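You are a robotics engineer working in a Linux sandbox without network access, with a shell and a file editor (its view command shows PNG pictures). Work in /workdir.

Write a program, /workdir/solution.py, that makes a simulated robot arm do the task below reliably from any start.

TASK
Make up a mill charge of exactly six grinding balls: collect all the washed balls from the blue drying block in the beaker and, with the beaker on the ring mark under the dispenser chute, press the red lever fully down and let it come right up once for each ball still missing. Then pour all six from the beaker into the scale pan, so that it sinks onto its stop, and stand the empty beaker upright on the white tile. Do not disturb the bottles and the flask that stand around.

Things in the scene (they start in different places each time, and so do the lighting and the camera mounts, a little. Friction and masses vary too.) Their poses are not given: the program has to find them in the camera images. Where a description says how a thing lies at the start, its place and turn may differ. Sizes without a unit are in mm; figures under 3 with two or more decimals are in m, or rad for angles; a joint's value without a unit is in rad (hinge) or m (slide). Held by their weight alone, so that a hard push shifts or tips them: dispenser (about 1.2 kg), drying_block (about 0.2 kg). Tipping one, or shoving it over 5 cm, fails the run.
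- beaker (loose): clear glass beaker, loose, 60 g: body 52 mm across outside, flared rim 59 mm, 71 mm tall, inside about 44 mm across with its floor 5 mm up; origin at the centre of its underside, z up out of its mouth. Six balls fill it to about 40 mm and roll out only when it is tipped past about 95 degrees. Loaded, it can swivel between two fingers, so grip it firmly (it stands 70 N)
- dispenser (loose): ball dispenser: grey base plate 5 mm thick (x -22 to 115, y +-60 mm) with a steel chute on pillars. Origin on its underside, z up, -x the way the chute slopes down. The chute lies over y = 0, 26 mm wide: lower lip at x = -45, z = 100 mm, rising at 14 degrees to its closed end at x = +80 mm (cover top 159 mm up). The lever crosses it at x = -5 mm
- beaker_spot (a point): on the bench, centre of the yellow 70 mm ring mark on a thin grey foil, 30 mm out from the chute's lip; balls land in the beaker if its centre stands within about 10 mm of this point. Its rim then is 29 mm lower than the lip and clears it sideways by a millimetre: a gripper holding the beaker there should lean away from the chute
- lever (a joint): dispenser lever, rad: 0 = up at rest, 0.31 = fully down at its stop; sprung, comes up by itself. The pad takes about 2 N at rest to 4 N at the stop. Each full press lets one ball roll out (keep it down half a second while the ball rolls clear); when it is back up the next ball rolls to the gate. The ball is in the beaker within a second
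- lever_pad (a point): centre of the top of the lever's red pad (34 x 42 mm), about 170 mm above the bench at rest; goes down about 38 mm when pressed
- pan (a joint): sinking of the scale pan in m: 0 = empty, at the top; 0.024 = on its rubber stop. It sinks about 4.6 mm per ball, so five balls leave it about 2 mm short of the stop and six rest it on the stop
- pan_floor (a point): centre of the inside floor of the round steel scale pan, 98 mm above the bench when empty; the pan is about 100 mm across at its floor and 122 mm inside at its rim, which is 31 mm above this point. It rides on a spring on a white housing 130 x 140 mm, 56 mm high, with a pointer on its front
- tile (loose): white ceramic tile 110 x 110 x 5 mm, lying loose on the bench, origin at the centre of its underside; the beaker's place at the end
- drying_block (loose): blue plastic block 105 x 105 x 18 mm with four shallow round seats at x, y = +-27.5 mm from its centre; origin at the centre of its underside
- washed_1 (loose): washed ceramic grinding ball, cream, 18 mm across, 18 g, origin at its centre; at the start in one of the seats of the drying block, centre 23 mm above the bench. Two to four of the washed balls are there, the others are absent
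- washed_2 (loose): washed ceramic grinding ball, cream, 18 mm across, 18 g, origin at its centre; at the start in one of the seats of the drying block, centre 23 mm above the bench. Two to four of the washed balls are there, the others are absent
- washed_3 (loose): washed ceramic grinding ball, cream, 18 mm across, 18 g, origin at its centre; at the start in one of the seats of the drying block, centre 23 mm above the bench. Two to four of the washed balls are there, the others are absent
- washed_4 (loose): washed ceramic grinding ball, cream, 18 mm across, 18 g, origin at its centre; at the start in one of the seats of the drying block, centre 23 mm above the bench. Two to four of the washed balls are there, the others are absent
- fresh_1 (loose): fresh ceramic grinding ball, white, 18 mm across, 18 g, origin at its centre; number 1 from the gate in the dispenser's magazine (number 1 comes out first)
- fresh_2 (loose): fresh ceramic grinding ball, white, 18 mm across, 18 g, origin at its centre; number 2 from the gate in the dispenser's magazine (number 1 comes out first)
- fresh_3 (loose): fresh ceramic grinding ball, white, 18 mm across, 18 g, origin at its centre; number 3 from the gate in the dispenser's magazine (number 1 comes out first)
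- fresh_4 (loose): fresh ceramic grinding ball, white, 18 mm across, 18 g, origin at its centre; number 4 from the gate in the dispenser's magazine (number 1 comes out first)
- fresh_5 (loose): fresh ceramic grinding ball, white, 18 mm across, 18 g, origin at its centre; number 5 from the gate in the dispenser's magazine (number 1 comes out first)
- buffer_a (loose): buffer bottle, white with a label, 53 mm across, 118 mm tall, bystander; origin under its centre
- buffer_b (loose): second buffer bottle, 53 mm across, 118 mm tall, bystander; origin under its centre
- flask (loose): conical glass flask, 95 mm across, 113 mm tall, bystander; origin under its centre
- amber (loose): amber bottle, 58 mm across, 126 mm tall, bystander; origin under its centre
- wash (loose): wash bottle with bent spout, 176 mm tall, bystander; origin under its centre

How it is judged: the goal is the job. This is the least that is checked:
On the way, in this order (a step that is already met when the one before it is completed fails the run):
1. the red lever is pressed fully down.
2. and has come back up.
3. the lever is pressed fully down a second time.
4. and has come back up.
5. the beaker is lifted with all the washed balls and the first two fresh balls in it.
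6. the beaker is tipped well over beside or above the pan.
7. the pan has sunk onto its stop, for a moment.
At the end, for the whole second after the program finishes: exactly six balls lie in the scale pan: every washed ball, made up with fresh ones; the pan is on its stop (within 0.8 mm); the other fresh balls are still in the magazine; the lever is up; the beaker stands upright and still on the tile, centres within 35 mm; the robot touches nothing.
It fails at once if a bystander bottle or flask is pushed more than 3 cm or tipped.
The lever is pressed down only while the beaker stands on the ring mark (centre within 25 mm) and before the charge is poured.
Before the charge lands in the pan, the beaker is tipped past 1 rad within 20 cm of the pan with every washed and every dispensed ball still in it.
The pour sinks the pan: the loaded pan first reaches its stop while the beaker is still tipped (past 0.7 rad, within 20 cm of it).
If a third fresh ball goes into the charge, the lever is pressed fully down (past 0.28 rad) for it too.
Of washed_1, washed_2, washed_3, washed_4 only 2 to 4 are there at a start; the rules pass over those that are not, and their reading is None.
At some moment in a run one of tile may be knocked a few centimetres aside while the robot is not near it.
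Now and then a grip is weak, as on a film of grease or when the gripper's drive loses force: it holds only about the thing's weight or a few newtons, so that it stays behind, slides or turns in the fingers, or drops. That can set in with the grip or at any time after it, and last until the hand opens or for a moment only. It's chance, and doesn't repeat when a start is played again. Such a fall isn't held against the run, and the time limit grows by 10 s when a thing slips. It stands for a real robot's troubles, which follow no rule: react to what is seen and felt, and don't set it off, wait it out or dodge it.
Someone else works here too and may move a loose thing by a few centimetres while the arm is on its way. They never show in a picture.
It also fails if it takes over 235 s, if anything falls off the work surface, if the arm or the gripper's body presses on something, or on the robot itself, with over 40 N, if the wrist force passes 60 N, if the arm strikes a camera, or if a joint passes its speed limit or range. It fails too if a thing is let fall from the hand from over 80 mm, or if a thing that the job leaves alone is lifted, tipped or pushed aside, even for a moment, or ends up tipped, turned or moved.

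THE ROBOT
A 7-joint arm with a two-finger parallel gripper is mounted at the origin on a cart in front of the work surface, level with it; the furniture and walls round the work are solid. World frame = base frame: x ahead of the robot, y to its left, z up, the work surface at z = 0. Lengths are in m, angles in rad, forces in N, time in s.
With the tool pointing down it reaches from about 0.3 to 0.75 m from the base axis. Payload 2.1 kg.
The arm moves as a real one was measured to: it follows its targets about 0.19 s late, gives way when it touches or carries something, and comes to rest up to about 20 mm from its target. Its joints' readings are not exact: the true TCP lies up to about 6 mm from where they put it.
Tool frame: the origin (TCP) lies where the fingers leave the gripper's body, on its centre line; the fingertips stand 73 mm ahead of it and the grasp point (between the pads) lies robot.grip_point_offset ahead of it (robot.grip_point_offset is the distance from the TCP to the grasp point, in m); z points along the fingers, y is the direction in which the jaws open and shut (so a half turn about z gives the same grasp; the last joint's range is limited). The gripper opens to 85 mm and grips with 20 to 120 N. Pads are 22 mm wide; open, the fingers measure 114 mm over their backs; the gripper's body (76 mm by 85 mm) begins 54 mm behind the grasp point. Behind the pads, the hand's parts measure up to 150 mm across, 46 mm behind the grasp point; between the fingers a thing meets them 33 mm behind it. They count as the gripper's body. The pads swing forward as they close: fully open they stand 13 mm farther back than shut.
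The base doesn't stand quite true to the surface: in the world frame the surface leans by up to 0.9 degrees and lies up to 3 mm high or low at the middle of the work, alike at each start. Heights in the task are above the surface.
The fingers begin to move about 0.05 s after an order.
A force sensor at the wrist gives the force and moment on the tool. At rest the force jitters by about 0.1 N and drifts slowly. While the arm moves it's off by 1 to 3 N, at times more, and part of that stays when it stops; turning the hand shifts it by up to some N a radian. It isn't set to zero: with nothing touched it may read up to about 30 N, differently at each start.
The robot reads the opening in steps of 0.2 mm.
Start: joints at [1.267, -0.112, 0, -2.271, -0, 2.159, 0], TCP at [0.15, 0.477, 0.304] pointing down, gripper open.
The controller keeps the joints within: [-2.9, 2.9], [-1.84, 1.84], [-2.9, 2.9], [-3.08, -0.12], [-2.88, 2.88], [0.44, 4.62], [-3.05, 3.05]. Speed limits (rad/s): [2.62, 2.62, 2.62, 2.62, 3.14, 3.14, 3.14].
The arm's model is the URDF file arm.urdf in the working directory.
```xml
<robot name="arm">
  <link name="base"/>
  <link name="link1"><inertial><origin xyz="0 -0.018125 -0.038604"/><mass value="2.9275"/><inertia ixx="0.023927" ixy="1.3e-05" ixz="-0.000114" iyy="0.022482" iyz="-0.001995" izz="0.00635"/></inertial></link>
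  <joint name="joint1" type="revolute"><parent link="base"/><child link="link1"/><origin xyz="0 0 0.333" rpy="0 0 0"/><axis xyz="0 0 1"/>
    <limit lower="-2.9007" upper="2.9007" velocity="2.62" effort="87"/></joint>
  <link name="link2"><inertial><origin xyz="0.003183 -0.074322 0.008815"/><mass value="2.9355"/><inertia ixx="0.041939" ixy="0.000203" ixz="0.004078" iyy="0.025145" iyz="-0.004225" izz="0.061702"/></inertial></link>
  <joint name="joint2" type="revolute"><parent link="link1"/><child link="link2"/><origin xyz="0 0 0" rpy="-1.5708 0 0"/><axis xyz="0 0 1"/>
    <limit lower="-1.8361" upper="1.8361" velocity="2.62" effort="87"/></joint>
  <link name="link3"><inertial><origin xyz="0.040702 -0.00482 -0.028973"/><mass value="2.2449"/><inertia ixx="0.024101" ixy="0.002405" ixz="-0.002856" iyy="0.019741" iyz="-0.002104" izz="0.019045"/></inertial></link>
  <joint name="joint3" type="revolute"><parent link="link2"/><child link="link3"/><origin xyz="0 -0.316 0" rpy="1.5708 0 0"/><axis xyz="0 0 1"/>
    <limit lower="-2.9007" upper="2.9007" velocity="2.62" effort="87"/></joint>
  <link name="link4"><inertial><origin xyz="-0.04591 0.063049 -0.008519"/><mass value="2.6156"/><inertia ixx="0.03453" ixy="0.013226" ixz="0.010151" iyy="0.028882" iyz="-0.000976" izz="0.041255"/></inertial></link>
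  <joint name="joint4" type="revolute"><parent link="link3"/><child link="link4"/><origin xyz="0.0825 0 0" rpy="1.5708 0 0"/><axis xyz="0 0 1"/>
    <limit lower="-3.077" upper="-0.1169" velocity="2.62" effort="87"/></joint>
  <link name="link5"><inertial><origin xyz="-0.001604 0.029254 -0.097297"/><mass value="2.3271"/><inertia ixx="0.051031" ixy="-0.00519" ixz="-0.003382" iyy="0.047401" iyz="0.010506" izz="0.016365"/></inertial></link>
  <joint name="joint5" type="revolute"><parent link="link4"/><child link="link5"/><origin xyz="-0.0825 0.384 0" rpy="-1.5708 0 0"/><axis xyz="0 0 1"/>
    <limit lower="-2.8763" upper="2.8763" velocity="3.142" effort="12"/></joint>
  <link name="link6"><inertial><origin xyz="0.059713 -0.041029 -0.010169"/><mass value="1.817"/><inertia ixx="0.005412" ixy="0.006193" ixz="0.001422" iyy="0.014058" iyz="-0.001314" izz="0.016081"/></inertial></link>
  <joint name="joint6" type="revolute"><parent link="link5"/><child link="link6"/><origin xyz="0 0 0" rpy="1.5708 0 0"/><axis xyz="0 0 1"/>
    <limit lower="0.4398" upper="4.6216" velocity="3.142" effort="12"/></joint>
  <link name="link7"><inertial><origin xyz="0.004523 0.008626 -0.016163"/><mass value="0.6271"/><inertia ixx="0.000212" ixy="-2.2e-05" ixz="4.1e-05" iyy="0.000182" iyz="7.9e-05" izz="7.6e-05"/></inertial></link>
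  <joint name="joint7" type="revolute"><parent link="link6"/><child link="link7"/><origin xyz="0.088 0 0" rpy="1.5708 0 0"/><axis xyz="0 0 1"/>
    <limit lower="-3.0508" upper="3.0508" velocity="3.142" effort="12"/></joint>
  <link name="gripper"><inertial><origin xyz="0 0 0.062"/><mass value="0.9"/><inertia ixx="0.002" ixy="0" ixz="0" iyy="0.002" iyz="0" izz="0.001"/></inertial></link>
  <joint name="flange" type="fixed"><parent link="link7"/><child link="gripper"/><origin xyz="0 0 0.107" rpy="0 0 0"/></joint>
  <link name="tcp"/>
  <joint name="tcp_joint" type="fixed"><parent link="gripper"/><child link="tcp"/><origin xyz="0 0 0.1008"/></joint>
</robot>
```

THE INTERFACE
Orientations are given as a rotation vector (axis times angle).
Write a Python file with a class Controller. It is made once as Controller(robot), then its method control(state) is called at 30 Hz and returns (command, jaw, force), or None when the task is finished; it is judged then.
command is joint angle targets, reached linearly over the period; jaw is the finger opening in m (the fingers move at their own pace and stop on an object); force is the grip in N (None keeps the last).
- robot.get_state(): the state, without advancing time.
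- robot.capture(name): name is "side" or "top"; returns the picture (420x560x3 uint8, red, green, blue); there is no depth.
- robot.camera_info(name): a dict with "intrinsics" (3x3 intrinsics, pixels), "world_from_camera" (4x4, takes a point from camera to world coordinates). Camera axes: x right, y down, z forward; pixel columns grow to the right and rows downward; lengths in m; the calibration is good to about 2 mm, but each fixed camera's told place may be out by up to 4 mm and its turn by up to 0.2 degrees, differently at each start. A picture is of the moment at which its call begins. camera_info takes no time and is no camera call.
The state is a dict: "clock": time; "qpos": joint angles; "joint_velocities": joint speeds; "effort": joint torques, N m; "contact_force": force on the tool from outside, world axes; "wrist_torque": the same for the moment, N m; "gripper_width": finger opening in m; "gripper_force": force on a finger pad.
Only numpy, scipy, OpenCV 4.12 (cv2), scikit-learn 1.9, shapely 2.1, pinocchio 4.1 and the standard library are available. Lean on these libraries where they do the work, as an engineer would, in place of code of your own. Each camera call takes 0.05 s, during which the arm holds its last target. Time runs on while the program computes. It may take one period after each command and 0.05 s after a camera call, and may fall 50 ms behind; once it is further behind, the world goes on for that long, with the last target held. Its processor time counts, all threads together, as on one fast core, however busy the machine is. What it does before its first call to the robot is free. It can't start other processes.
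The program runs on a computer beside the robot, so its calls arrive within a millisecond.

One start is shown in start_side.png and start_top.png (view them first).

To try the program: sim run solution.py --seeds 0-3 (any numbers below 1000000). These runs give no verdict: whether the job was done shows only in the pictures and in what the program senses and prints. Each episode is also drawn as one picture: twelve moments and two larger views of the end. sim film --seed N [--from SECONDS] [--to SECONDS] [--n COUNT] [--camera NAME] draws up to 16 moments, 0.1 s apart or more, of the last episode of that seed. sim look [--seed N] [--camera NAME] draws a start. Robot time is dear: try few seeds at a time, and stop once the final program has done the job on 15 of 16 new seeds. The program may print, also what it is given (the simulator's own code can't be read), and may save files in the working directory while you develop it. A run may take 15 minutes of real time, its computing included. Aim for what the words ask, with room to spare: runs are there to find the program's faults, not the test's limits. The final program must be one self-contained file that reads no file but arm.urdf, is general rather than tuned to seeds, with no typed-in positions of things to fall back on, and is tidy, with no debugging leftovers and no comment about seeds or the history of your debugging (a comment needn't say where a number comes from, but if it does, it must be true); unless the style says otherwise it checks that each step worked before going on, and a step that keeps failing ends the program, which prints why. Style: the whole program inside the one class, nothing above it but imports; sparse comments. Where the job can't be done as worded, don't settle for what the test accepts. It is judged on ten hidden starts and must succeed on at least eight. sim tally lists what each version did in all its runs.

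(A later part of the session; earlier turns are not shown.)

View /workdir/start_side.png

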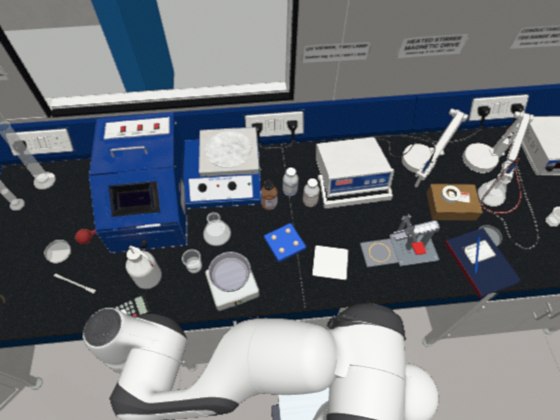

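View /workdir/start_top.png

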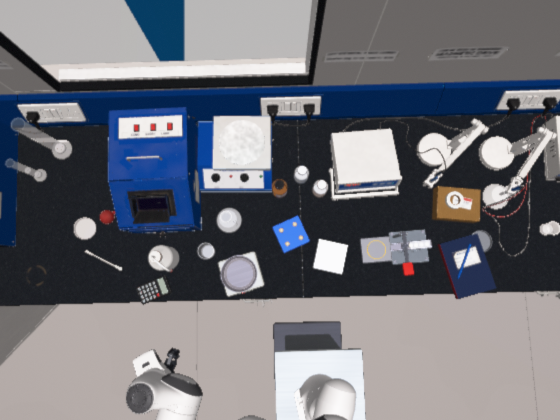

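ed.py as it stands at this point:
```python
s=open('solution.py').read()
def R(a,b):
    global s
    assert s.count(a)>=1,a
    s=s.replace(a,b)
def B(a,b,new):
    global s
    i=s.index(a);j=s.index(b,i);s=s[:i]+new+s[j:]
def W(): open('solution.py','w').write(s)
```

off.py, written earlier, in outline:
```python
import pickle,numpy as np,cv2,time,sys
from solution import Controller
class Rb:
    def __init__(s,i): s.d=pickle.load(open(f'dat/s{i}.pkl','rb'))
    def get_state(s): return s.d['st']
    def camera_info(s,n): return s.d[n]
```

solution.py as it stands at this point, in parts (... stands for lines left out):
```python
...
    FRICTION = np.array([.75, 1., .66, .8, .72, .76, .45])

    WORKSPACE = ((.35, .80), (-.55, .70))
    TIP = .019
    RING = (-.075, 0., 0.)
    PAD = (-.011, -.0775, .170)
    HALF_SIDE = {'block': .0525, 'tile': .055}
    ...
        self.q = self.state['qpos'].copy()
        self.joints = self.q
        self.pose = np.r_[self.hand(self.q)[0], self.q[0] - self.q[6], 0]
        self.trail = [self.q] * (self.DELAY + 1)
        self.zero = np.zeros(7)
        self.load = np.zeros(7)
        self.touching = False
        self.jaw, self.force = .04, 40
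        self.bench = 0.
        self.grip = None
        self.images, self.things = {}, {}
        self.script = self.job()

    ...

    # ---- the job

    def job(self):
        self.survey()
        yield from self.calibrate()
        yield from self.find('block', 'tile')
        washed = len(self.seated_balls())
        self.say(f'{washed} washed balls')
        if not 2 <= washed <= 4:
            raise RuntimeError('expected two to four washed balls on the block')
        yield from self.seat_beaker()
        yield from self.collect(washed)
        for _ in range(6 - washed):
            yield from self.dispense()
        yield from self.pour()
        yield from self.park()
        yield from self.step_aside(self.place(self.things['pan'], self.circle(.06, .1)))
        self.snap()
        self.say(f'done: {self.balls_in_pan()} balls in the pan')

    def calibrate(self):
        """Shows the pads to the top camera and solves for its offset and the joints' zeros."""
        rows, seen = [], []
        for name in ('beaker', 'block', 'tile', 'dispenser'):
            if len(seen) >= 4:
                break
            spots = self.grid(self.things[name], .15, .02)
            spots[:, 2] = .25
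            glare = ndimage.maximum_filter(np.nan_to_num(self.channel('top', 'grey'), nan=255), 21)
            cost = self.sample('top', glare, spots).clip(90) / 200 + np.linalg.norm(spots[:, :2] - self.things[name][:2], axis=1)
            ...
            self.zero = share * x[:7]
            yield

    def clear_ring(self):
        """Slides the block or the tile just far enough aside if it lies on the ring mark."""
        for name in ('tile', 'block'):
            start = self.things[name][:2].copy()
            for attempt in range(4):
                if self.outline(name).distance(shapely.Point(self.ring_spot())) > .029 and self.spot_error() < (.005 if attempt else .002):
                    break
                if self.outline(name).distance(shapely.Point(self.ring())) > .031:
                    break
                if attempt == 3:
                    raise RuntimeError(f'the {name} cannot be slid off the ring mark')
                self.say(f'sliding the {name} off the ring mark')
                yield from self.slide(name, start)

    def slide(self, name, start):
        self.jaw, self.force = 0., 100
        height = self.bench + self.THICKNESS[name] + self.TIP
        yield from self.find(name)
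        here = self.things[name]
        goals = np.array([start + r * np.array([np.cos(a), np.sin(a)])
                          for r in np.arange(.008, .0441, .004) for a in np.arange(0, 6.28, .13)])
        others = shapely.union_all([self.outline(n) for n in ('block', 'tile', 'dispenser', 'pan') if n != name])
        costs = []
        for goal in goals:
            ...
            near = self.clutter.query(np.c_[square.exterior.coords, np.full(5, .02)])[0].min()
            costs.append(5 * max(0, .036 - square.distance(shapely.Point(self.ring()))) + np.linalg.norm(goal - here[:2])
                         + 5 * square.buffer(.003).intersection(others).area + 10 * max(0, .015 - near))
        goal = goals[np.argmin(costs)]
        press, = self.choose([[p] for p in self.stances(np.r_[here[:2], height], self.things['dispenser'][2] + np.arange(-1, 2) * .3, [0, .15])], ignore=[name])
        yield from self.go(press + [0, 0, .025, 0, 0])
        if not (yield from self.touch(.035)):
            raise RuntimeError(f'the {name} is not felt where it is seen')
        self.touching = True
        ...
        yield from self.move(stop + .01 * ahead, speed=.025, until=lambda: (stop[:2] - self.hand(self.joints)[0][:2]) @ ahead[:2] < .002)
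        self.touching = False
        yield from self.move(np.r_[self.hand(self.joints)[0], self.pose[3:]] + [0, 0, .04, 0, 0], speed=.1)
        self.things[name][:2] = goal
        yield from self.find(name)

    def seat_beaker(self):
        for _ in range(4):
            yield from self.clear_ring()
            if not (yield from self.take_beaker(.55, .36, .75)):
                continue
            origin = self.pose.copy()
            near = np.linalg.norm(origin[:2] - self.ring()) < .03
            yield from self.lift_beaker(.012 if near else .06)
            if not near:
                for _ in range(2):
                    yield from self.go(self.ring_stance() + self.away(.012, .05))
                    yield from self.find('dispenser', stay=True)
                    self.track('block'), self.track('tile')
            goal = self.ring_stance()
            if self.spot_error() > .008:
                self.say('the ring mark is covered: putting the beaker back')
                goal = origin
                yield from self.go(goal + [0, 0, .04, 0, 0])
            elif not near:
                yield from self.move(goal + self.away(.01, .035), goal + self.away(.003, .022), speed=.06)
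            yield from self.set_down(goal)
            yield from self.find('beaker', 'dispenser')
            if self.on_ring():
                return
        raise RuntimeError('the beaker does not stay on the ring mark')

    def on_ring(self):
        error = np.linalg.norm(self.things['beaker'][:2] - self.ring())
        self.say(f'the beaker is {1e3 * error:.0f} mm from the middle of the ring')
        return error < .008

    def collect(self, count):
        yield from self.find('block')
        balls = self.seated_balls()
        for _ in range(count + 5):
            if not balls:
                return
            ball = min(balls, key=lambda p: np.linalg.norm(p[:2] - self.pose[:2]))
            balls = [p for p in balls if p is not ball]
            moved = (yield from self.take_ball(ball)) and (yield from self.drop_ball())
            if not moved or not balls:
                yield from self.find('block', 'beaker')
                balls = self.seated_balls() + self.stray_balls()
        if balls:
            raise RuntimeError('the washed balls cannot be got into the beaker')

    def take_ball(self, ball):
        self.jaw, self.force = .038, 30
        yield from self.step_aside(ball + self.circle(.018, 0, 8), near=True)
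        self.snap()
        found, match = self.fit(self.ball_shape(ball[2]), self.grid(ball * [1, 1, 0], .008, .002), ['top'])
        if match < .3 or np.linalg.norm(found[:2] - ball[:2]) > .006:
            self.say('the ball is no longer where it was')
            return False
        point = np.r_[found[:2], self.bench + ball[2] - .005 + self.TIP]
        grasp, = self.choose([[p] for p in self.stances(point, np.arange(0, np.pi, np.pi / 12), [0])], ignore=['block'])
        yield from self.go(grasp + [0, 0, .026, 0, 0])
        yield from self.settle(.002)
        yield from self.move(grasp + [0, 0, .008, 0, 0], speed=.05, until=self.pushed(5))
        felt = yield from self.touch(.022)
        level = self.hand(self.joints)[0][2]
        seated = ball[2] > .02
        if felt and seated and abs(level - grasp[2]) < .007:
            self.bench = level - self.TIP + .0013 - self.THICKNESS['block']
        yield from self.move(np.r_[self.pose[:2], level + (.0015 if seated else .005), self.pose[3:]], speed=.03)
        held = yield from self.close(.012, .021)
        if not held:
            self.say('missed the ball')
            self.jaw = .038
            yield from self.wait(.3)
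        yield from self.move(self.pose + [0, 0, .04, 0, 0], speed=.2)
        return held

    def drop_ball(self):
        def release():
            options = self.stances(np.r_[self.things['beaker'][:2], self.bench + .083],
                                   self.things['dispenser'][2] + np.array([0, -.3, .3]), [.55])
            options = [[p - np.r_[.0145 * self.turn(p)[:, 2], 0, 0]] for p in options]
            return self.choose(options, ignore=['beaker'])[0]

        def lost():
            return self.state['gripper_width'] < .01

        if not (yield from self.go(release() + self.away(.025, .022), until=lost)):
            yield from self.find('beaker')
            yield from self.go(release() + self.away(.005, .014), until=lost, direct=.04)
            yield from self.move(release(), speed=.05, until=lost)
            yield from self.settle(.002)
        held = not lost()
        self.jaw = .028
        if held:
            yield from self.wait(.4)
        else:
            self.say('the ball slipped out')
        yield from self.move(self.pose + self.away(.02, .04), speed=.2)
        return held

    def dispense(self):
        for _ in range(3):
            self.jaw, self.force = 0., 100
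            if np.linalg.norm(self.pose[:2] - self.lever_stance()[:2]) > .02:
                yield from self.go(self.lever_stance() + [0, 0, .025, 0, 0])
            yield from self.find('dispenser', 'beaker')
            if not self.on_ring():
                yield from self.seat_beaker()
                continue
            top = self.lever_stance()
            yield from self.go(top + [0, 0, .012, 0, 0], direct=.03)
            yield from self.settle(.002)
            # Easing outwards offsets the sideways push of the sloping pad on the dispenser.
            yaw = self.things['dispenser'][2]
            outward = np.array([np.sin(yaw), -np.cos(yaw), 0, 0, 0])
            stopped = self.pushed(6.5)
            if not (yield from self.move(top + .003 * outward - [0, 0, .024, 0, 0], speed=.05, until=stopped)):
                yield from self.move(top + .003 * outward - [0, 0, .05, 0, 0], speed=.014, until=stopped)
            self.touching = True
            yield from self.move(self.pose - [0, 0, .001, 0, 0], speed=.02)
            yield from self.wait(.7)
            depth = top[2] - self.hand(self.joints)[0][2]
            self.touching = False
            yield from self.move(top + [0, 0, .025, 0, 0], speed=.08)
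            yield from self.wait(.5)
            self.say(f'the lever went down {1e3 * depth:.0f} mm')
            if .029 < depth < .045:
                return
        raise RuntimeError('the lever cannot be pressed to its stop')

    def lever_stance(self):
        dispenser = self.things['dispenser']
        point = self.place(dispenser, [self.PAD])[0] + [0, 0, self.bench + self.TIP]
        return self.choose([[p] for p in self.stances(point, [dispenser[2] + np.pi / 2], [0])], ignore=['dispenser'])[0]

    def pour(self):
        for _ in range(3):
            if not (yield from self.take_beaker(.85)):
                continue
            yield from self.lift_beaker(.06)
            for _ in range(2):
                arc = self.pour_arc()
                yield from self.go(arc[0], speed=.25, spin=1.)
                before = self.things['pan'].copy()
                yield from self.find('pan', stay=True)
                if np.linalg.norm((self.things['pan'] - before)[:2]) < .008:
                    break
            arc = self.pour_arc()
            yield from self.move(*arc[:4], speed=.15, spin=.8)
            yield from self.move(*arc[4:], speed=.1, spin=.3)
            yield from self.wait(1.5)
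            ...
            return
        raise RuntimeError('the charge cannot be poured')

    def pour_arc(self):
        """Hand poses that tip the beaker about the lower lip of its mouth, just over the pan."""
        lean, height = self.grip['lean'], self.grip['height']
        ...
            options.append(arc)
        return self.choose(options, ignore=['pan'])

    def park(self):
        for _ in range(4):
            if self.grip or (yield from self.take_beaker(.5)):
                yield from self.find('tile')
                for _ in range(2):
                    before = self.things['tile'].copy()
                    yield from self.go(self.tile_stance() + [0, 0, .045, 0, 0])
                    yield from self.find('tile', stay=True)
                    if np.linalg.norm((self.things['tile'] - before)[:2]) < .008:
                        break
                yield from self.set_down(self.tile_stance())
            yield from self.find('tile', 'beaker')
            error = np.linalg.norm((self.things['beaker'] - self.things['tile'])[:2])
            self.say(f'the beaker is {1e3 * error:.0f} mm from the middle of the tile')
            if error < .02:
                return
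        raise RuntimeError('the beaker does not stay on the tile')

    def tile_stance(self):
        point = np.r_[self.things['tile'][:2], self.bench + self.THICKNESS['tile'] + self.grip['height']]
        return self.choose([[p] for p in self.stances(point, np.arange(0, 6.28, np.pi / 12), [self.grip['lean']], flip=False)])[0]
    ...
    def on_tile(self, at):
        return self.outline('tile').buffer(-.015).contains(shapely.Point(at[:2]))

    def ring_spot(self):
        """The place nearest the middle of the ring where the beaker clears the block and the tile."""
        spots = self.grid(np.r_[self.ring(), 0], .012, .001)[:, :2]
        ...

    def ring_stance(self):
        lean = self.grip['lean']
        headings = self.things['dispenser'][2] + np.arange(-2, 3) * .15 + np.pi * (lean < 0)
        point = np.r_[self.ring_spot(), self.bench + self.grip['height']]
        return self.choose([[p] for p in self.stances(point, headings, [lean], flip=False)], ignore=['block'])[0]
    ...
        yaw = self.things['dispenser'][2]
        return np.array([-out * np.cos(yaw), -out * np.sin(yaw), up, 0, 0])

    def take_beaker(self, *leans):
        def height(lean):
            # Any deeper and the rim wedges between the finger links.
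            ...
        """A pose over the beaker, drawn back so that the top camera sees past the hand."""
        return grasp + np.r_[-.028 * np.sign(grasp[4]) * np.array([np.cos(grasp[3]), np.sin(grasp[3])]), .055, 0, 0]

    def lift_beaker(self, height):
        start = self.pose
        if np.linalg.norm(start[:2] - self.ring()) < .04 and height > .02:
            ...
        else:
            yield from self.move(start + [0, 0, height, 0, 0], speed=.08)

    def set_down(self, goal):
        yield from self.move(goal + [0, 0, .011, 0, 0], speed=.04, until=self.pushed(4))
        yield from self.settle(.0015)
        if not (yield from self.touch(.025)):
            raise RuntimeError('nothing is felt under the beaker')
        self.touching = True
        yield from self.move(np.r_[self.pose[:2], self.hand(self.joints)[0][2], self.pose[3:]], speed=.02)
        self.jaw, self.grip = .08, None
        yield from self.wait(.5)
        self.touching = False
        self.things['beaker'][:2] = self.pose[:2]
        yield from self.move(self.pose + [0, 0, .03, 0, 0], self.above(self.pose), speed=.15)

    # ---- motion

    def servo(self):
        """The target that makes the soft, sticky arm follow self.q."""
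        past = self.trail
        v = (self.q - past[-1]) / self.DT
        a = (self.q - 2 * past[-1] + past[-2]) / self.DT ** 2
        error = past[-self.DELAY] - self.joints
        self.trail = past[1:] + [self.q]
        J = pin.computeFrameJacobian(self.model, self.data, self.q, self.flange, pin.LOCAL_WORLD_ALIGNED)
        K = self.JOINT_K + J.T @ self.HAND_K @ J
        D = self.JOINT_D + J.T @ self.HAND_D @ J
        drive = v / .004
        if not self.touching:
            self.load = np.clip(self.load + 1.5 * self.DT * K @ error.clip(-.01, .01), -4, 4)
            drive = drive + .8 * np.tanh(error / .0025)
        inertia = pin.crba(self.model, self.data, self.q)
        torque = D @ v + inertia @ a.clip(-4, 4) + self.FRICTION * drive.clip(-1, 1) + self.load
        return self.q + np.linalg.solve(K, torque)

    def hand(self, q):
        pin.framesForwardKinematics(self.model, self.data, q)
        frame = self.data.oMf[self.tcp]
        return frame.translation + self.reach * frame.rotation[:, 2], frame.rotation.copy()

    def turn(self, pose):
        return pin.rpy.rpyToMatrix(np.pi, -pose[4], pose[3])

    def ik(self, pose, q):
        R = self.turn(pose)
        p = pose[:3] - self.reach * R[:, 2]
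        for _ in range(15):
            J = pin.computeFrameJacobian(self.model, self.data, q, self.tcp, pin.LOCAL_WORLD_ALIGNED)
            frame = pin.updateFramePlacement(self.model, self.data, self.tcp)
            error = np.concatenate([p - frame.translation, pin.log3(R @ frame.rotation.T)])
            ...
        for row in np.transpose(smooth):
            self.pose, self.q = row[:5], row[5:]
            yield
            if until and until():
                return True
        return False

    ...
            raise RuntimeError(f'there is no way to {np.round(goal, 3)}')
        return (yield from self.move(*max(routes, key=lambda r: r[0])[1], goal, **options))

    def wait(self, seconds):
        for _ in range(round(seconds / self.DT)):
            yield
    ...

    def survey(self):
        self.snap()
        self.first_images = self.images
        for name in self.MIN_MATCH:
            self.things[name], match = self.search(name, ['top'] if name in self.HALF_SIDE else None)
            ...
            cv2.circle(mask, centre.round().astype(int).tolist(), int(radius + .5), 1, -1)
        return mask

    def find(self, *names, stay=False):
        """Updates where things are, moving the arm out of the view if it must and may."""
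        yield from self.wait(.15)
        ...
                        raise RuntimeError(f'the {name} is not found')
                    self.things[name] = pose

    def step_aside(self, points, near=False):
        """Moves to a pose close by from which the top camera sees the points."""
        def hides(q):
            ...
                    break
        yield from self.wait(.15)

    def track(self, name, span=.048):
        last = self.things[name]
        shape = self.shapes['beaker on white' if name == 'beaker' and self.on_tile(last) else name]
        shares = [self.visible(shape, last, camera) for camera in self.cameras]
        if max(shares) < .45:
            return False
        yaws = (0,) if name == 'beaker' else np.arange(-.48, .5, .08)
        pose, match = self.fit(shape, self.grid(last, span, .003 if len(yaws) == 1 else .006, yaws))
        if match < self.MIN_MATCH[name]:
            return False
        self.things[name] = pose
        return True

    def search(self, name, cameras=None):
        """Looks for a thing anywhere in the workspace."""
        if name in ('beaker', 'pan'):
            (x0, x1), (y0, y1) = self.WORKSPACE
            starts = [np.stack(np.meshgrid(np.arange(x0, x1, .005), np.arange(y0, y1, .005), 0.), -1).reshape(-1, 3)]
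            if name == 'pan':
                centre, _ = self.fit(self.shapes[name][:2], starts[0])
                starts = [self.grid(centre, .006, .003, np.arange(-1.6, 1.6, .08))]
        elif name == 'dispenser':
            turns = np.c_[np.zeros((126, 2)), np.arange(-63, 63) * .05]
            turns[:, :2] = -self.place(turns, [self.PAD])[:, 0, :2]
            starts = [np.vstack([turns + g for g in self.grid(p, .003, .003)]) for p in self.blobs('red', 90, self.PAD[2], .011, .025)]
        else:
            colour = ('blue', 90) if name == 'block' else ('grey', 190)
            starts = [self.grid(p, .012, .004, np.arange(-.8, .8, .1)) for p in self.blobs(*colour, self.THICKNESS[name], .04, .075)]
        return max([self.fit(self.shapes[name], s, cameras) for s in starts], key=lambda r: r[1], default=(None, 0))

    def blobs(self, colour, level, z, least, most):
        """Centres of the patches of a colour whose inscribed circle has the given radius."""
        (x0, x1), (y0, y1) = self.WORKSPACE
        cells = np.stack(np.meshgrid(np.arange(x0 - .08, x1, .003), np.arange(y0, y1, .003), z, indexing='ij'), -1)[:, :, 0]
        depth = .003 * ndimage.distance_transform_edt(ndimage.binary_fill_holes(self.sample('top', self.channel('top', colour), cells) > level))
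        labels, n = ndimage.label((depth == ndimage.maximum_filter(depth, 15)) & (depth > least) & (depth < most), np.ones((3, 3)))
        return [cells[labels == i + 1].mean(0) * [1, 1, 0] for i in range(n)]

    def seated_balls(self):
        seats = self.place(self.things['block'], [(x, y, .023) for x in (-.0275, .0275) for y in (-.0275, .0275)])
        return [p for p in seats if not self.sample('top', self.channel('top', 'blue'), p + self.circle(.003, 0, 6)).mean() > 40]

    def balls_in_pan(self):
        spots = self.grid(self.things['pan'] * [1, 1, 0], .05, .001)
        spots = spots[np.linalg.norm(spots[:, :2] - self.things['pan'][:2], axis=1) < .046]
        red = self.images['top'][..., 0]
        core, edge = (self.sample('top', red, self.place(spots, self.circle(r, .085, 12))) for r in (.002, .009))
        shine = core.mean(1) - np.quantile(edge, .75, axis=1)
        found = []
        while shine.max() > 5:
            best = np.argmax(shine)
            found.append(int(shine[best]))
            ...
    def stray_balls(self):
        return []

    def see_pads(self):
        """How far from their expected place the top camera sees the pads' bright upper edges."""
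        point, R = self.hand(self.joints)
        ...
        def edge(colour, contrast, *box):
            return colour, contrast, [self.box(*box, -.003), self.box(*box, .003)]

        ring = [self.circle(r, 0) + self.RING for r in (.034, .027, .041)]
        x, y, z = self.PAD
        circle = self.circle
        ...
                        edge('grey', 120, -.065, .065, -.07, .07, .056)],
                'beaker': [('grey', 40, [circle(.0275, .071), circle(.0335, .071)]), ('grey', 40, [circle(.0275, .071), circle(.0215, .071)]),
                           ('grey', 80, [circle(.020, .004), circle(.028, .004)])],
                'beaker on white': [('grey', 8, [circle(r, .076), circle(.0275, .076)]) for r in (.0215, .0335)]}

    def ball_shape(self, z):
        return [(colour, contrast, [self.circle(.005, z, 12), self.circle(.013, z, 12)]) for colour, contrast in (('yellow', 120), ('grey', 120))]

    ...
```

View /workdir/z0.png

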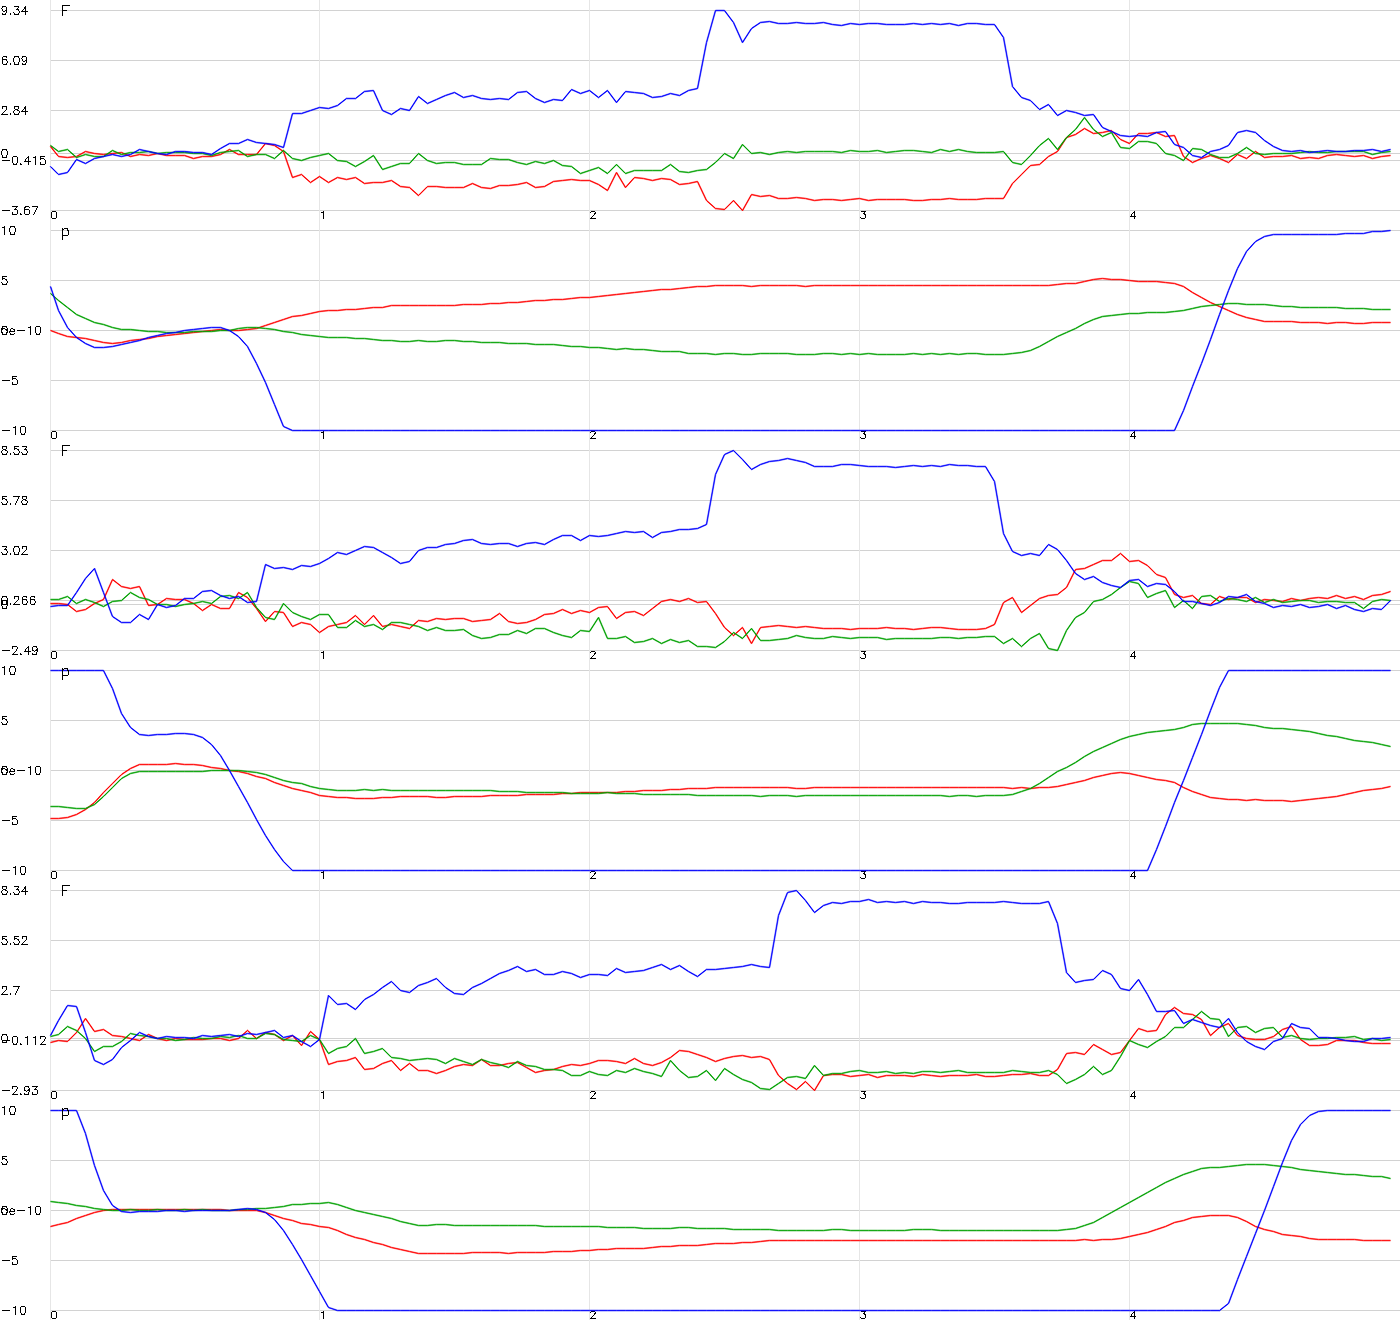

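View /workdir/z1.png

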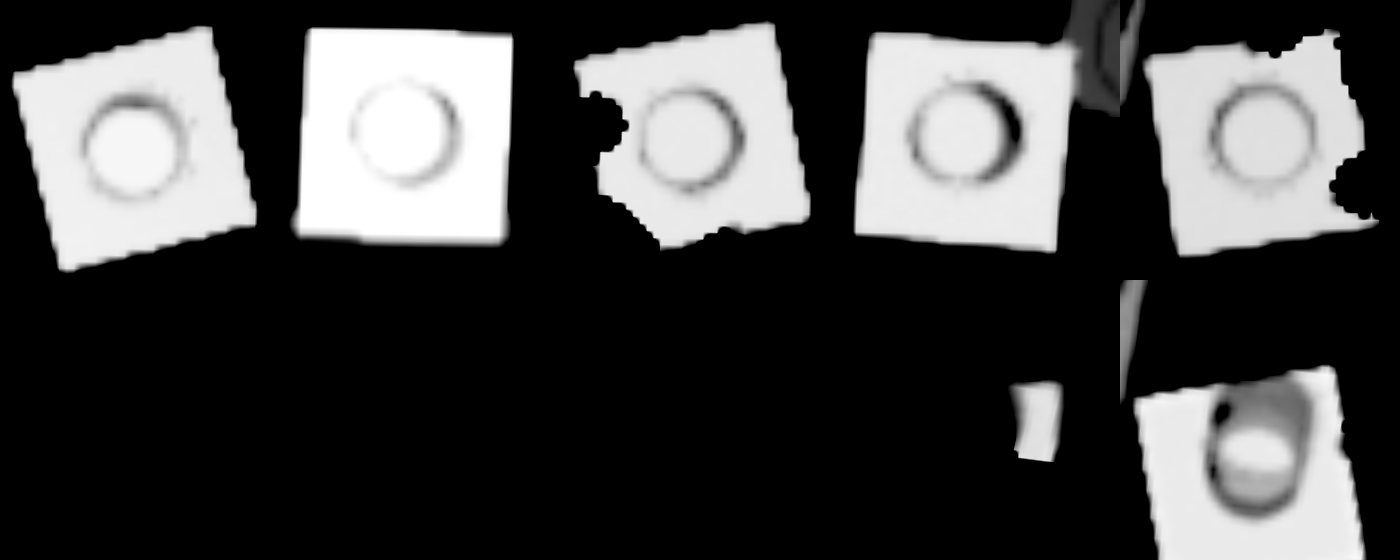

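```bash
cd /workdir; python - <<'E'
from ed import *
B("    def job(self):","    def calibrate",'''    def job(self):
        self.survey()
        washed = len(self.seated_balls())
        self.say(f'{washed} washed balls on the block')
        if not 2 <= washed <= 4:
            raise RuntimeError('expected two to four washed balls')
        yield from self.calibrate()
        yield from self.retry(self.seat_beaker, 'the beaker does not stay on the ring mark')
        yield from self.collect()
        for _ in range(6 - washed):
            yield from self.retry(self.press_lever, 'the lever cannot be pressed to its stop')
        yield from self.retry(self.deliver, 'six balls are not seen in the pan')
        self.say('done')

    def retry(self, step, complaint):
        for _ in range(4):
            if self.state['clock'] > self.LAST_START:
                raise RuntimeError(f'out of time: {complaint}')
            try:
                if (yield from step()):
                    return
            except InterruptedError:
                yield from self.recover()
        raise RuntimeError(complaint)

''')
R("    TIP = .019\n","    LAST_START = 215\n    TIP = .019\n")
R("        self.trail = [self.q]","        self.home = self.pose\n        self.trail = [self.q]")
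R("        self.grip = None\n        self.images","        self.grip, self.lying = None, False\n        self.images")
B("    def clear_ring","    def slide",'''    def clear_ring(self):
        """Slides the block or the tile just far enough aside if it lies on the ring mark."""
        yield from self.find('block', 'tile')
        for name in ('tile', 'block'):
            for room in (.031, .027, .024):
                if self.outline(name).distance(shapely.Point(self.ring())) > room:
                    break
                yield from self.slide(name)
        if self.spot_error() > .0065:
            raise RuntimeError('the ring mark cannot be cleared')

''')
R("def slide(self, name, start):\n","def slide(self, name):\n")
R("""        yield from self.find(name)
        here = self.things[name]
        goals = np.array([start + r * np.array([np.cos(a), np.sin(a)])
                          for r in np.arange(.008, .0441, .004) for a in np.arange(0, 6.28, .13)])
""","""        here = self.things[name]
        start = self.unslid.setdefault(name, here[:2].copy())
        goals = [start + r * np.array([np.cos(a), np.sin(a)]) for r in np.arange(.006, .0421, .003) for a in np.arange(0, 6.28, .13)]
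""")
R("self.images, self.things = {}, {}","self.images, self.things, self.unslid = {}, {}, {}")
R("""        goal = goals[np.argmin(costs)]
""","""        goal = goals[np.argmin(costs)]
        if np.linalg.norm(goal - here[:2]) < .003:
            return
""")
R("""        self.things[name][:2] = goal
        yield from self.find(name)
""","""        self.things[name][:2] = goal
        yield from self.find(name, clear=True)
        self.say(f'slid the {name} {1e3 * np.linalg.norm(self.things[name][:2] - start):.0f} mm off the ring mark')
""")
B("    def seat_beaker","    def lever_stance",'''    def seat_beaker(self):
        if np.linalg.norm(self.things['beaker'][:2] - self.ring()) > .04:
            yield from self.clear_ring()
        if not (yield from self.take_beaker(.55, .36, .75)):
            return False
        if np.linalg.norm(self.pose[:2] - self.ring()) < .03:
            yield from self.lift_beaker(.012)
        else:
            yield from self.lift_beaker(.06)
            yield from self.approach(lambda: self.ring_stance() + self.away(.012, .05), 'dispenser', 'block', 'tile')
            if self.spot_error() > .0065:
                self.say('the ring mark is covered')
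                yield from self.put_aside()
                return False
            goal = self.ring_stance()
            yield from self.move(goal + self.away(.01, .035), goal + self.away(.003, .022), speed=.06)
        yield from self.set_down(self.ring_stance())
        yield from self.find('beaker', 'dispenser')
        return self.on_ring()

    def on_ring(self):
        error = np.linalg.norm(self.things['beaker'][:2] - self.ring())
        self.say(f'the beaker is {1e3 * error:.0f} mm from the middle of the ring')
        return error < .0075 and not self.lying

    def collect(self):
        """Puts every ball that lies on the block or about the bench into the beaker."""
        balls = yield from self.loose_balls()
        failures = 0
        while balls:
            if failures > 4 or self.state['clock'] > self.LAST_START:
                raise RuntimeError('the loose balls cannot be got into the beaker')
            balls.sort(key=lambda p: -np.linalg.norm(p[:2] - self.pose[:2]))
            moved = (yield from self.take_ball(balls.pop())) and (yield from self.drop_ball())
            if not moved:
                yield from self.overview()
            if not moved or not balls:
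                balls = yield from self.loose_balls()
                failures += bool(balls)

    def take_ball(self, ball):
        self.jaw, self.force = .038, 30
        yield from self.step_aside(ball + self.circle(.018, 0, 8), near=True)
        self.snap()
        found = self.spot_balls(self.grid(ball * [1, 1, 0], .012, .001), ball[2], 12)
        if not found:
            self.say('the ball is no longer where it was')
            return False
        # Seated, the ball's centre is 5 mm above the block; loose, 9 mm above the bench.
        seated = ball[2] > .02
        centre = found[0] + [0, 0, self.bench]
        options = self.stances(centre, np.arange(0, 6.28, np.pi / 12), [0] if seated else [0, .5])
        grasp, = self.choose([[self.hold_ball(p)] for p in options], [.02 * abs(p[4]) for p in options], ignore=['block'])
        yield from self.go(grasp + [0, 0, .026, 0, 0])
        yield from self.settle(.002)
        if not (yield from self.move(grasp + [0, 0, .007, 0, 0], speed=.05, until=self.pushed(5))):
            yield from self.touch(.022)
        level = self.hand(self.joints)[0][2]
        held = abs(level - grasp[2]) < .009
        if held:
            if seated:
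                self.bench = level - self.TIP + .0013 - self.THICKNESS['block']
            yield from self.move(np.r_[self.pose[:2], level + (.003 if seated or grasp[4] else .005), self.pose[3:]], speed=.03)
            held = yield from self.close(.012, .021)
        if not held:
            self.say('missed the ball')
            self.jaw = .038
            yield from self.wait(.3)
        yield from self.move(self.pose + [0, 0, .007, 0, 0], speed=.02)
        yield from self.move(self.pose + [0, 0, .035, 0, 0], speed=.15)
        return held

    def hold_ball(self, pose):
        """The hand pose that has a ball between its fingertips at the given pose."""
        return pose - np.r_[.0155 * self.turn(pose)[:, 2], 0, 0]

    def drop_ball(self):
        def release():
            at = self.things['beaker'][:2]
            options = self.stances(np.r_[at, self.floor(at) + .083], self.headings(at), [.55])
            return self.choose([[self.hold_ball(p)] for p in options], ignore=['beaker'])[0]

        def lost():
            return self.state['gripper_width'] < .01

        if not lost():
            yield from self.approach(lambda: self.back(release(), .038, .022), 'beaker', speed=.2, until=lost)
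        if not lost():
            goal = release()
            yield from self.go(self.back(goal, .005, .014), until=lost, direct=.05)
            yield from self.move(goal, speed=.05, until=lost)
            yield from self.settle(.002)
        held = not lost()
        if not held:
            self.say('the ball slipped out')
        self.jaw = .028
        yield from self.wait(.4)
        yield from self.move(self.back(self.pose, .02 * held, .04), speed=.2)
        return held

    def press_lever(self):
        self.jaw, self.force = 0., 100
        yield from self.approach(lambda: self.lever_stance() + [0, 0, .02, 0, 0], 'dispenser', 'beaker')
        if not self.on_ring():
            yield from self.retry(self.seat_beaker, 'the beaker does not stay on the ring mark')
            return False
        top = self.lever_stance()
        yaw = self.things['dispenser'][2]

        def along(depth):
            # The lever swings square to the sloping chute, and its pad bulges outwards on the way.
            x, y = depth / 4 - .002, -.003 * np.clip(depth / .02, 0, 1)
            return top + [x * np.cos(yaw) - y * np.sin(yaw), x * np.sin(yaw) + y * np.cos(yaw), -depth, 0, 0]

        yield from self.go(along(-.01), direct=.03)
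        yield from self.settle(.002)
        stopped = self.pushed(6.5)
        if not (yield from self.move(along(0), along(.024), speed=.04, until=stopped)):
            yield from self.move(along(.05), speed=.014, until=stopped)
        self.touching = True
        yield from self.move(self.pose - [0, 0, .001, 0, 0], speed=.02)
        yield from self.wait(.7)
        depth = top[2] - self.hand(self.joints)[0][2]
        self.touching = False
        yield from self.move(along(min(depth, .02)), along(0), along(-.02), speed=.05)
        yield from self.wait(.5)
        self.say(f'the lever went down {1e3 * depth:.0f} mm')
        return .029 < depth < .045

''')
B("    def pour(self)","    def pour_arc",'''    def deliver(self):
        yield from self.collect()
        if not (yield from self.take_beaker(.85)):
            return False
        yield from self.lift_beaker(.06)
        yield from self.approach(lambda: self.pour_arc()[0], 'pan', speed=.25, spin=1.)
        arc = self.pour_arc()
        yield from self.move(*arc[:4], speed=.15, spin=.8)
        yield from self.move(*arc[4:], speed=.1, spin=.3)
        yield from self.wait(1.5)
        yield from self.move(*[p + [0, 0, .01, 0, 0] for p in arc[-2:1:-1]], speed=.2)
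        yield from self.retry(self.park, 'the beaker does not stay on the tile')
        yield from self.overview()
        spots = self.grid(self.things['pan'] * [1, 1, 0], .048, .001)
        count = len(self.spot_balls(spots[np.linalg.norm(spots[:, :2] - self.things['pan'][:2], axis=1) < .046], .085, 13))
        self.say(f'{count} balls in the pan')
        if not self.parked():
            yield from self.retry(self.park, 'the beaker does not stay on the tile')
        return count == 6

''')
B("    def park(self)","    def tile_stance",'''    def park(self):
        if not self.grip:
            if not (yield from self.take_beaker(.55, .75)):
                return False
            yield from self.lift_beaker(.05)
        yield from self.find('tile')
        yield from self.approach(lambda: self.tile_stance() + [0, 0, .045, 0, 0], 'tile')
        yield from self.set_down(self.tile_stance())
        yield from self.find('tile', 'beaker')
        return self.parked()

    def parked(self):
        error = np.linalg.norm((self.things['beaker'] - self.things['tile'])[:2])
        self.say(f'the beaker is {1e3 * error:.0f} mm from the middle of the tile')
        return error < .022 and not self.lying

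''')
R("    def ring_spot",'''    def floor(self, at):
        return self.bench + self.THICKNESS['tile'] * self.on_tile(at)

    def headings(self, at):
        """The directions in which the fingers may point at a beaker; by the chute, only towards it."""
        if np.linalg.norm(at - self.ring()) < .04:
            return self.things['dispenser'][2] + np.arange(-2, 3) * .15
        return np.arange(0, 6.28, np.pi / 12)

    def ring_spot''')
R("headings = self.things['dispenser'][2] + np.arange(-2, 3) * .15 + np.pi * (lean < 0)","headings = self.headings(self.ring()) + np.pi * (lean < 0)")
B("    def take_beaker","    def lift_beaker",'''    def back(self, pose, out, up):
        """A pose raised and drawn back, so that the top camera sees past the hand."""
        return pose + np.r_[-out * np.sign(pose[4]) * np.array([np.cos(pose[3]), np.sin(pose[3])]), up, 0, 0]

    def take_beaker(self, *leans):
        def height(lean):
            # Any deeper and the rim wedges between the finger links.
            return .072 - .027 * abs(lean)

        def stance():
            x, y, yaw = self.things['beaker']
            if self.lying:
                point = self.place(self.things['beaker'], [(height(1.05) - .0355, 0, self.floor([x, y]) + .028)])[0]
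                options, costs = self.stances(point, [yaw], [1.05 - np.pi / 2]), None
            else:
                options = [p for lean in leans for p in
                           self.stances([x, y, self.floor([x, y]) + height(lean)], self.headings(np.array([x, y])), [lean])]
                costs = [.02 * abs(abs(p[4]) - leans[0]) for p in options]
            return self.choose([[p, self.back(p, .035, .055)] for p in options], costs, ignore=['beaker'])

        self.jaw, self.force = .08, 54
        yield from self.approach(lambda: stance()[1], 'beaker')
        grasp = stance()[0]
        yield from self.go(grasp + [0, 0, .045, 0, 0], direct=.05)
        if not (yield from self.move(grasp, speed=.055, until=self.pushed(5))):
            yield from self.settle(.0015)
            if (yield from self.close(.046, .06)):
                lean = grasp[4] - np.sign(grasp[4]) * np.pi / 2 * self.lying
                self.grip = dict(lean=lean, height=height(lean), width=self.state['gripper_width'], watched=True)
                self.lying = False
                return True
        self.say('missed the beaker')
        self.jaw = .08
        yield from self.wait(.5)
        yield from self.move(self.pose + [0, 0, .045, 0, 0], self.back(self.pose, .035, .065), speed=.1)
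        yield from self.find('beaker', clear=True)
        return False

''')
B("    def set_down","    # ---- motion",'''    def set_down(self, goal):
        self.grip['watched'] = False
        if not (yield from self.move(goal + [0, 0, .011, 0, 0], speed=.04, until=self.pushed(4))):
            yield from self.settle(.0015)
            yield from self.touch(.011 + self.grip['height'] - .022)
        self.touching = True
        yield from self.move(np.r_[self.pose[:2], self.hand(self.joints)[0][2], self.pose[3:]], speed=.02)
        self.jaw, self.grip = .08, None
        yield from self.wait(.5)
        self.touching = False
        self.things['beaker'][:2] = self.pose[:2]
        yield from self.move(self.pose + [0, 0, .03, 0, 0], self.back(self.pose, .035, .06), speed=.15)

    def put_aside(self):
        """Stands the held beaker on the nearest free piece of bench."""
        taken = shapely.union_all([self.outline(name) for name in ('block', 'tile', 'dispenser', 'pan')])
        spots = self.grid(np.r_[self.pose[:2], self.bench + self.grip['height']], .16, .02)
        spots = spots[(shapely.distance(shapely.points(spots[:, :2]), taken) > .032) & (spots[:, 0] > self.WORKSPACE[0][0] + .04)]
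        options = [np.r_[p, self.pose[3] + turn, self.grip['lean']] for p in spots for turn in (0, -.7, .7)]
        goal, = self.choose([[p] for p in options], [np.linalg.norm(p[:2] - self.pose[:2]) / 8 for p in options])
        yield from self.go(goal + [0, 0, .03, 0, 0], speed=.25)
        yield from self.set_down(goal)

    def slipping(self):
        return abs(self.state['gripper_width'] - self.grip['width']) > .003 or self.state['gripper_force'] < .4 * self.force

    def recover(self):
        """After the grip on the beaker gave way: frees the hand, stands the beaker up and refills it."""
        self.say('the grip on the beaker gave way')
        self.grip['watched'] = False
        yield from self.wait(.2)
        if self.state['gripper_width'] > .04:
            yield from self.put_aside()
        else:
            self.grip = None
            yield from self.move(self.pose + [0, 0, .04, 0, 0], speed=.1)
        yield from self.overview()

    def stand_up(self):
        if (yield from self.take_beaker()):
            yield from self.lift_beaker(.05)
            yield from self.put_aside()
            yield from self.overview()
        return not self.lying

''')
R("""            yield from self.move(self.pose + [0, 0, .04, 0, 0], speed=.1)
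        yield from self.overview()
""","""            yield from self.move(self.pose + [0, 0, .04, 0, 0], speed=.1)
        yield from self.overview()
""")
R("frees the hand, stands the beaker up and refills it.","frees the hand and takes stock.")
R('''        balls = yield from self.loose_balls()
        failures = 0
''','''        if self.lying:
            yield from self.retry(self.stand_up, 'the beaker cannot be stood up')
        balls = yield from self.loose_balls()
        failures = 0
''')
R("""            yield
            if until and until():""","""            yield
            if self.grip and self.grip['watched'] and self.slipping():
                raise InterruptedError
            if until and until():""")
R("    def wait(self",'''    def approach(self, stance, *names, **options):
        """Goes to stance() and looks again from there, in case things were moved meanwhile."""
        for _ in range(3):
            before = np.array([self.things[name][:2] for name in names])
            if (yield from self.go(stance(), **options)):
                return
            yield from self.find(*names)
            if np.abs(before - [self.things[name][:2] for name in names]).max() < .006:
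                return

    def wait(self''')
R("""            goal = self.ring_stance()
            yield from self.move(goal + self.away(.01, .035)""","""            goal = self.ring_stance()
            yield from self.go(goal + self.away(.012, .05))
            yield from self.move(goal + self.away(.01, .035)""")
R("'dispenser', 'block', 'tile')\n            if self.spot_error()","'dispenser')\n            self.track('block'), self.track('tile')\n            if self.spot_error()")
R("""        arc = self.pour_arc()
        yield from self.move(*arc[:4]""","""        arc = self.pour_arc()
        yield from self.go(arc[0], speed=.15)
        yield from self.move(*arc[1:4]""")
R("""        yield from self.set_down(self.tile_stance())
""","""        goal = self.tile_stance()
        yield from self.go(goal + [0, 0, .03, 0, 0])
        yield from self.set_down(goal)
""")
B("    def find(self","    def step_aside",'''    def overview(self):
        yield from self.go(self.home)
        yield from self.find(*self.things)

    def find(self, *names, clear=False):
        """Updates where things are, moving the arm out of the view if it must."""
        missing = names
        if not clear:
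            yield from self.wait(.15)
            self.snap()
            missing = [name for name in names if not self.track(name)]
        if missing:
            yield from self.step_aside(np.vstack([self.place(self.things[n], 1.15 * part[2][-1]) for n in missing for part in self.shapes[n]]))
            self.snap()
            missing = [name for name in missing if not self.track(name)]
        if missing:
            yield from self.go(self.home)
            yield from self.wait(.5)
            self.snap()
            for name in missing:
                self.locate(name)

    def locate(self, name):
        pose, match = self.search(name)
        if name == 'beaker':
            self.lying = match < .42
            if self.lying:
                pose, match = self.search('lying beaker')
            self.say(f'the beaker {"lies" if self.lying else "stands"} at {np.round(pose, 3)} {match:.2f}')
        if match < self.MIN_MATCH[name]:
            raise RuntimeError(f'the {name} is not found')
        self.things[name] = pose

''')
B("    def track(self","    def blobs",'''    def track(self, name, span=.048):
        """Looks for a thing near its last place; a jump counts only if the thing is in full view."""
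        last, shape, cameras = self.things[name], self.shapes[name], list(self.cameras)
        if name == 'beaker' and self.lying:
            shape = self.shapes['lying beaker']
        elif name == 'beaker' and self.on_tile(last):
            shape, cameras, span = self.shapes['beaker on white'], ['top'], .024
        share = max(self.visible(shape, last, camera) for camera in cameras)
        if share < .45:
            return False
        if name == 'beaker' and not self.lying:
            starts = self.grid(last, span, .003)
        else:
            starts = self.grid(last, span, .006, np.arange(-.48, .5, .08))
        pose, match = self.fit(shape, starts, cameras)
        jumped = np.linalg.norm((pose - last)[:2]) > .006
        if match < self.MIN_MATCH[name] + .07 * jumped or (jumped and share < .75):
            return False
        self.things[name] = pose
        return True

    def search(self, name, cameras=None):
        """Looks for a thing anywhere in the workspace."""
        if name in ('beaker', 'pan'):
            starts = [self.free_spots(.005)]
            if name == 'pan':
                centre, _ = self.fit(self.shapes[name][:2], starts[0])
                starts = [self.grid(centre, .006, .003, np.arange(-1.6, 1.6, .08))]
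        elif name == 'lying beaker':
            spots = self.free_spots(.006)
            points = spots + [0, 0, .026]
            change = ndimage.uniform_filter(np.nan_to_num(self.channel('top', 'grey') - self.empty_bench).clip(0, 80), 13)
            change = self.sample('top', change, points) * (shapely.distance(shapely.points(spots[:, :2]), self.outline('tile') | self.outline('block')) > 0)
            centre = spots[np.argmax(change)]
            starts = [self.grid(centre, .021, .003, half + np.arange(0, 3.14, .1)) for half in (0, np.pi)]
        elif name == 'dispenser':
            turns = np.c_[np.zeros((126, 2)), np.arange(-63, 63) * .05]
            turns[:, :2] = -self.place(turns, [self.PAD])[:, 0, :2]
            starts = [np.vstack([turns + g for g in self.grid(p, .003, .003)]) for p in self.blobs('red', 90, self.PAD[2], .011, .025)]
        else:
            colour = ('blue', 90) if name == 'block' else ('grey', 190)
            starts = [self.grid(p, .012, .004, np.arange(-.8, .8, .1)) for p in self.blobs(*colour, self.THICKNESS[name], .04, .075)]
        return max([self.fit(self.shapes[name], s, cameras) for s in starts], key=lambda r: r[1], default=(None, 0))

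    def free_spots(self, step):
        (x0, x1), (y0, y1) = self.WORKSPACE
        spots = np.stack(np.meshgrid(np.arange(x0, x1, step), np.arange(y0, y1, step), 0.), -1).reshape(-1, 3)
        return spots if self.clutter is None else spots[self.clutter.query(spots, distance_upper_bound=.02)[0] > .012]

''')
R("self.grip, self.lying = None, False","self.grip, self.lying, self.clutter = None, False, None")
R("self.first_images = self.images","self.empty_bench = self.channel('top', 'grey')")
B("    def seated_balls","    def see_pads",'''    def seats(self):
        return self.place(self.things['block'], [(x, y, .023) for x in (-.0275, .0275) for y in (-.0275, .0275)])

    def seated_balls(self):
        return [p for p in self.seats() if self.sample('top', self.channel('top', 'blue'), p + self.circle(.003, 0, 6)).mean() < 40]

    def loose_balls(self):
        """The balls in the block's seats, and any that have newly appeared on the bench."""
        yield from self.find('block', clear=True)
        spots = self.free_spots(.002)
        change = np.abs(self.channel('top', 'grey') - self.empty_bench)
        spots = spots[self.sample('top', change, spots + [0, 0, .009]) > 15]
        rise = (self.things['beaker'][:2] - self.eye('top')[:2]) * .04
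        taken = shapely.union_all([self.outline('pan').buffer(.01), self.outline('dispenser').buffer(.004),
                                   shapely.LineString([self.things['beaker'][:2], self.things['beaker'][:2] + rise]).buffer(.028),
                                   shapely.MultiPoint(self.seats()[:, :2]).buffer(.012)])
        strays = self.spot_balls(spots[~shapely.contains_xy(taken, spots[:, 0], spots[:, 1])], .009, 25)
        for ball in strays:
            self.say(f'a stray ball lies at {np.round(ball[:2], 3)}')
        return self.seated_balls() + strays

    def spot_balls(self, spots, z, contrast):
        """The spots, best first, where the top camera sees a small round highlight."""
        red = self.images['top'][..., 0]
        core, edge = (self.sample('top', red, self.place(spots, self.circle(r, z, 12))) for r in (.002, .009))
        shine = np.nan_to_num(core.mean(1) - np.quantile(edge, .75, axis=1)) if len(spots) else np.zeros(1)
        found = []
        while shine.max() > contrast:
            best = spots[np.argmax(shine)]
            found.append(np.r_[best[:2], z])
            shine[np.linalg.norm(spots - best, axis=1) < .013] = 0
        return found

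''')
R("[('grey', 8, [circle(r, .076), circle(.0275, .076)]) for r in (.0215, .0335)]}","""[('grey', 6, [circle(r, .04), circle(.025, .04)]) for r in (.018, .033)],
                'lying beaker': [('grey', 80, [flank(-.003), flank(.003)]), edge('grey', 80, -.0355, .0355, -.026, .026, .026)]}""")
R("        ring = [self.circle",'''        def flank(grow):
            return np.array([(x, side * (half + grow), .026) for x, half in ((-.03, .0235), (-.02, .024), (.02, .026), (.032, .029)) for side in (-1, 1)])

        ring = [self.circle''')
B("    def ball_shape","    def fit(","")
W()
E
python mkdev.py
mkdir -p lk; for i in $(seq 16 47); do f=$(sim look --seed $i --camera top | grep -o '/workdir[^ ]*png'); cp $f lk/$i.png; done; python - <<'E'
from off import *
import shapely
T={i:cv2.imread(f'lk/{i}.png')[...,::-1].astype(float) for i in range(16,48)};print(T[16].shape)
for i in range(48):
    r=Rb(i);c=Controller(r);c.survey();sd=i if i<16 else min(T,key=lambda k:np.abs(cv2.resize(T[k],(560,420))-r.capture('top')).mean())
    P=shapely.Point(c.ring());d=[c.outline(n).exterior.distance(P)*(-1 if c.outline(n).contains(P) else 1) for n in('block','tile')]
    if min(d)<.04 or sd!=i: print('dat',i,'seed',sd,np.round(d,3) if min(d)<.04 else '')
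E
```

```text
(420, 560, 3)
dat 3 seed 3 [0.147 0.036]
dat 4 seed 4 [0.016 0.158]
dat 17 seed 18 
dat 18 seed 19 
dat 19 seed 17 
dat 21 seed 21 [0.005 0.147]
dat 24 seed 24 [-0.011  0.146]
dat 28 seed 28 [-0.014  0.135]
dat 36 seed 38 [0.004 0.144]
dat 37 seed 36 
dat 38 seed 37 [0.173 0.009]
dat 44 seed 45 
dat 45 seed 44
```

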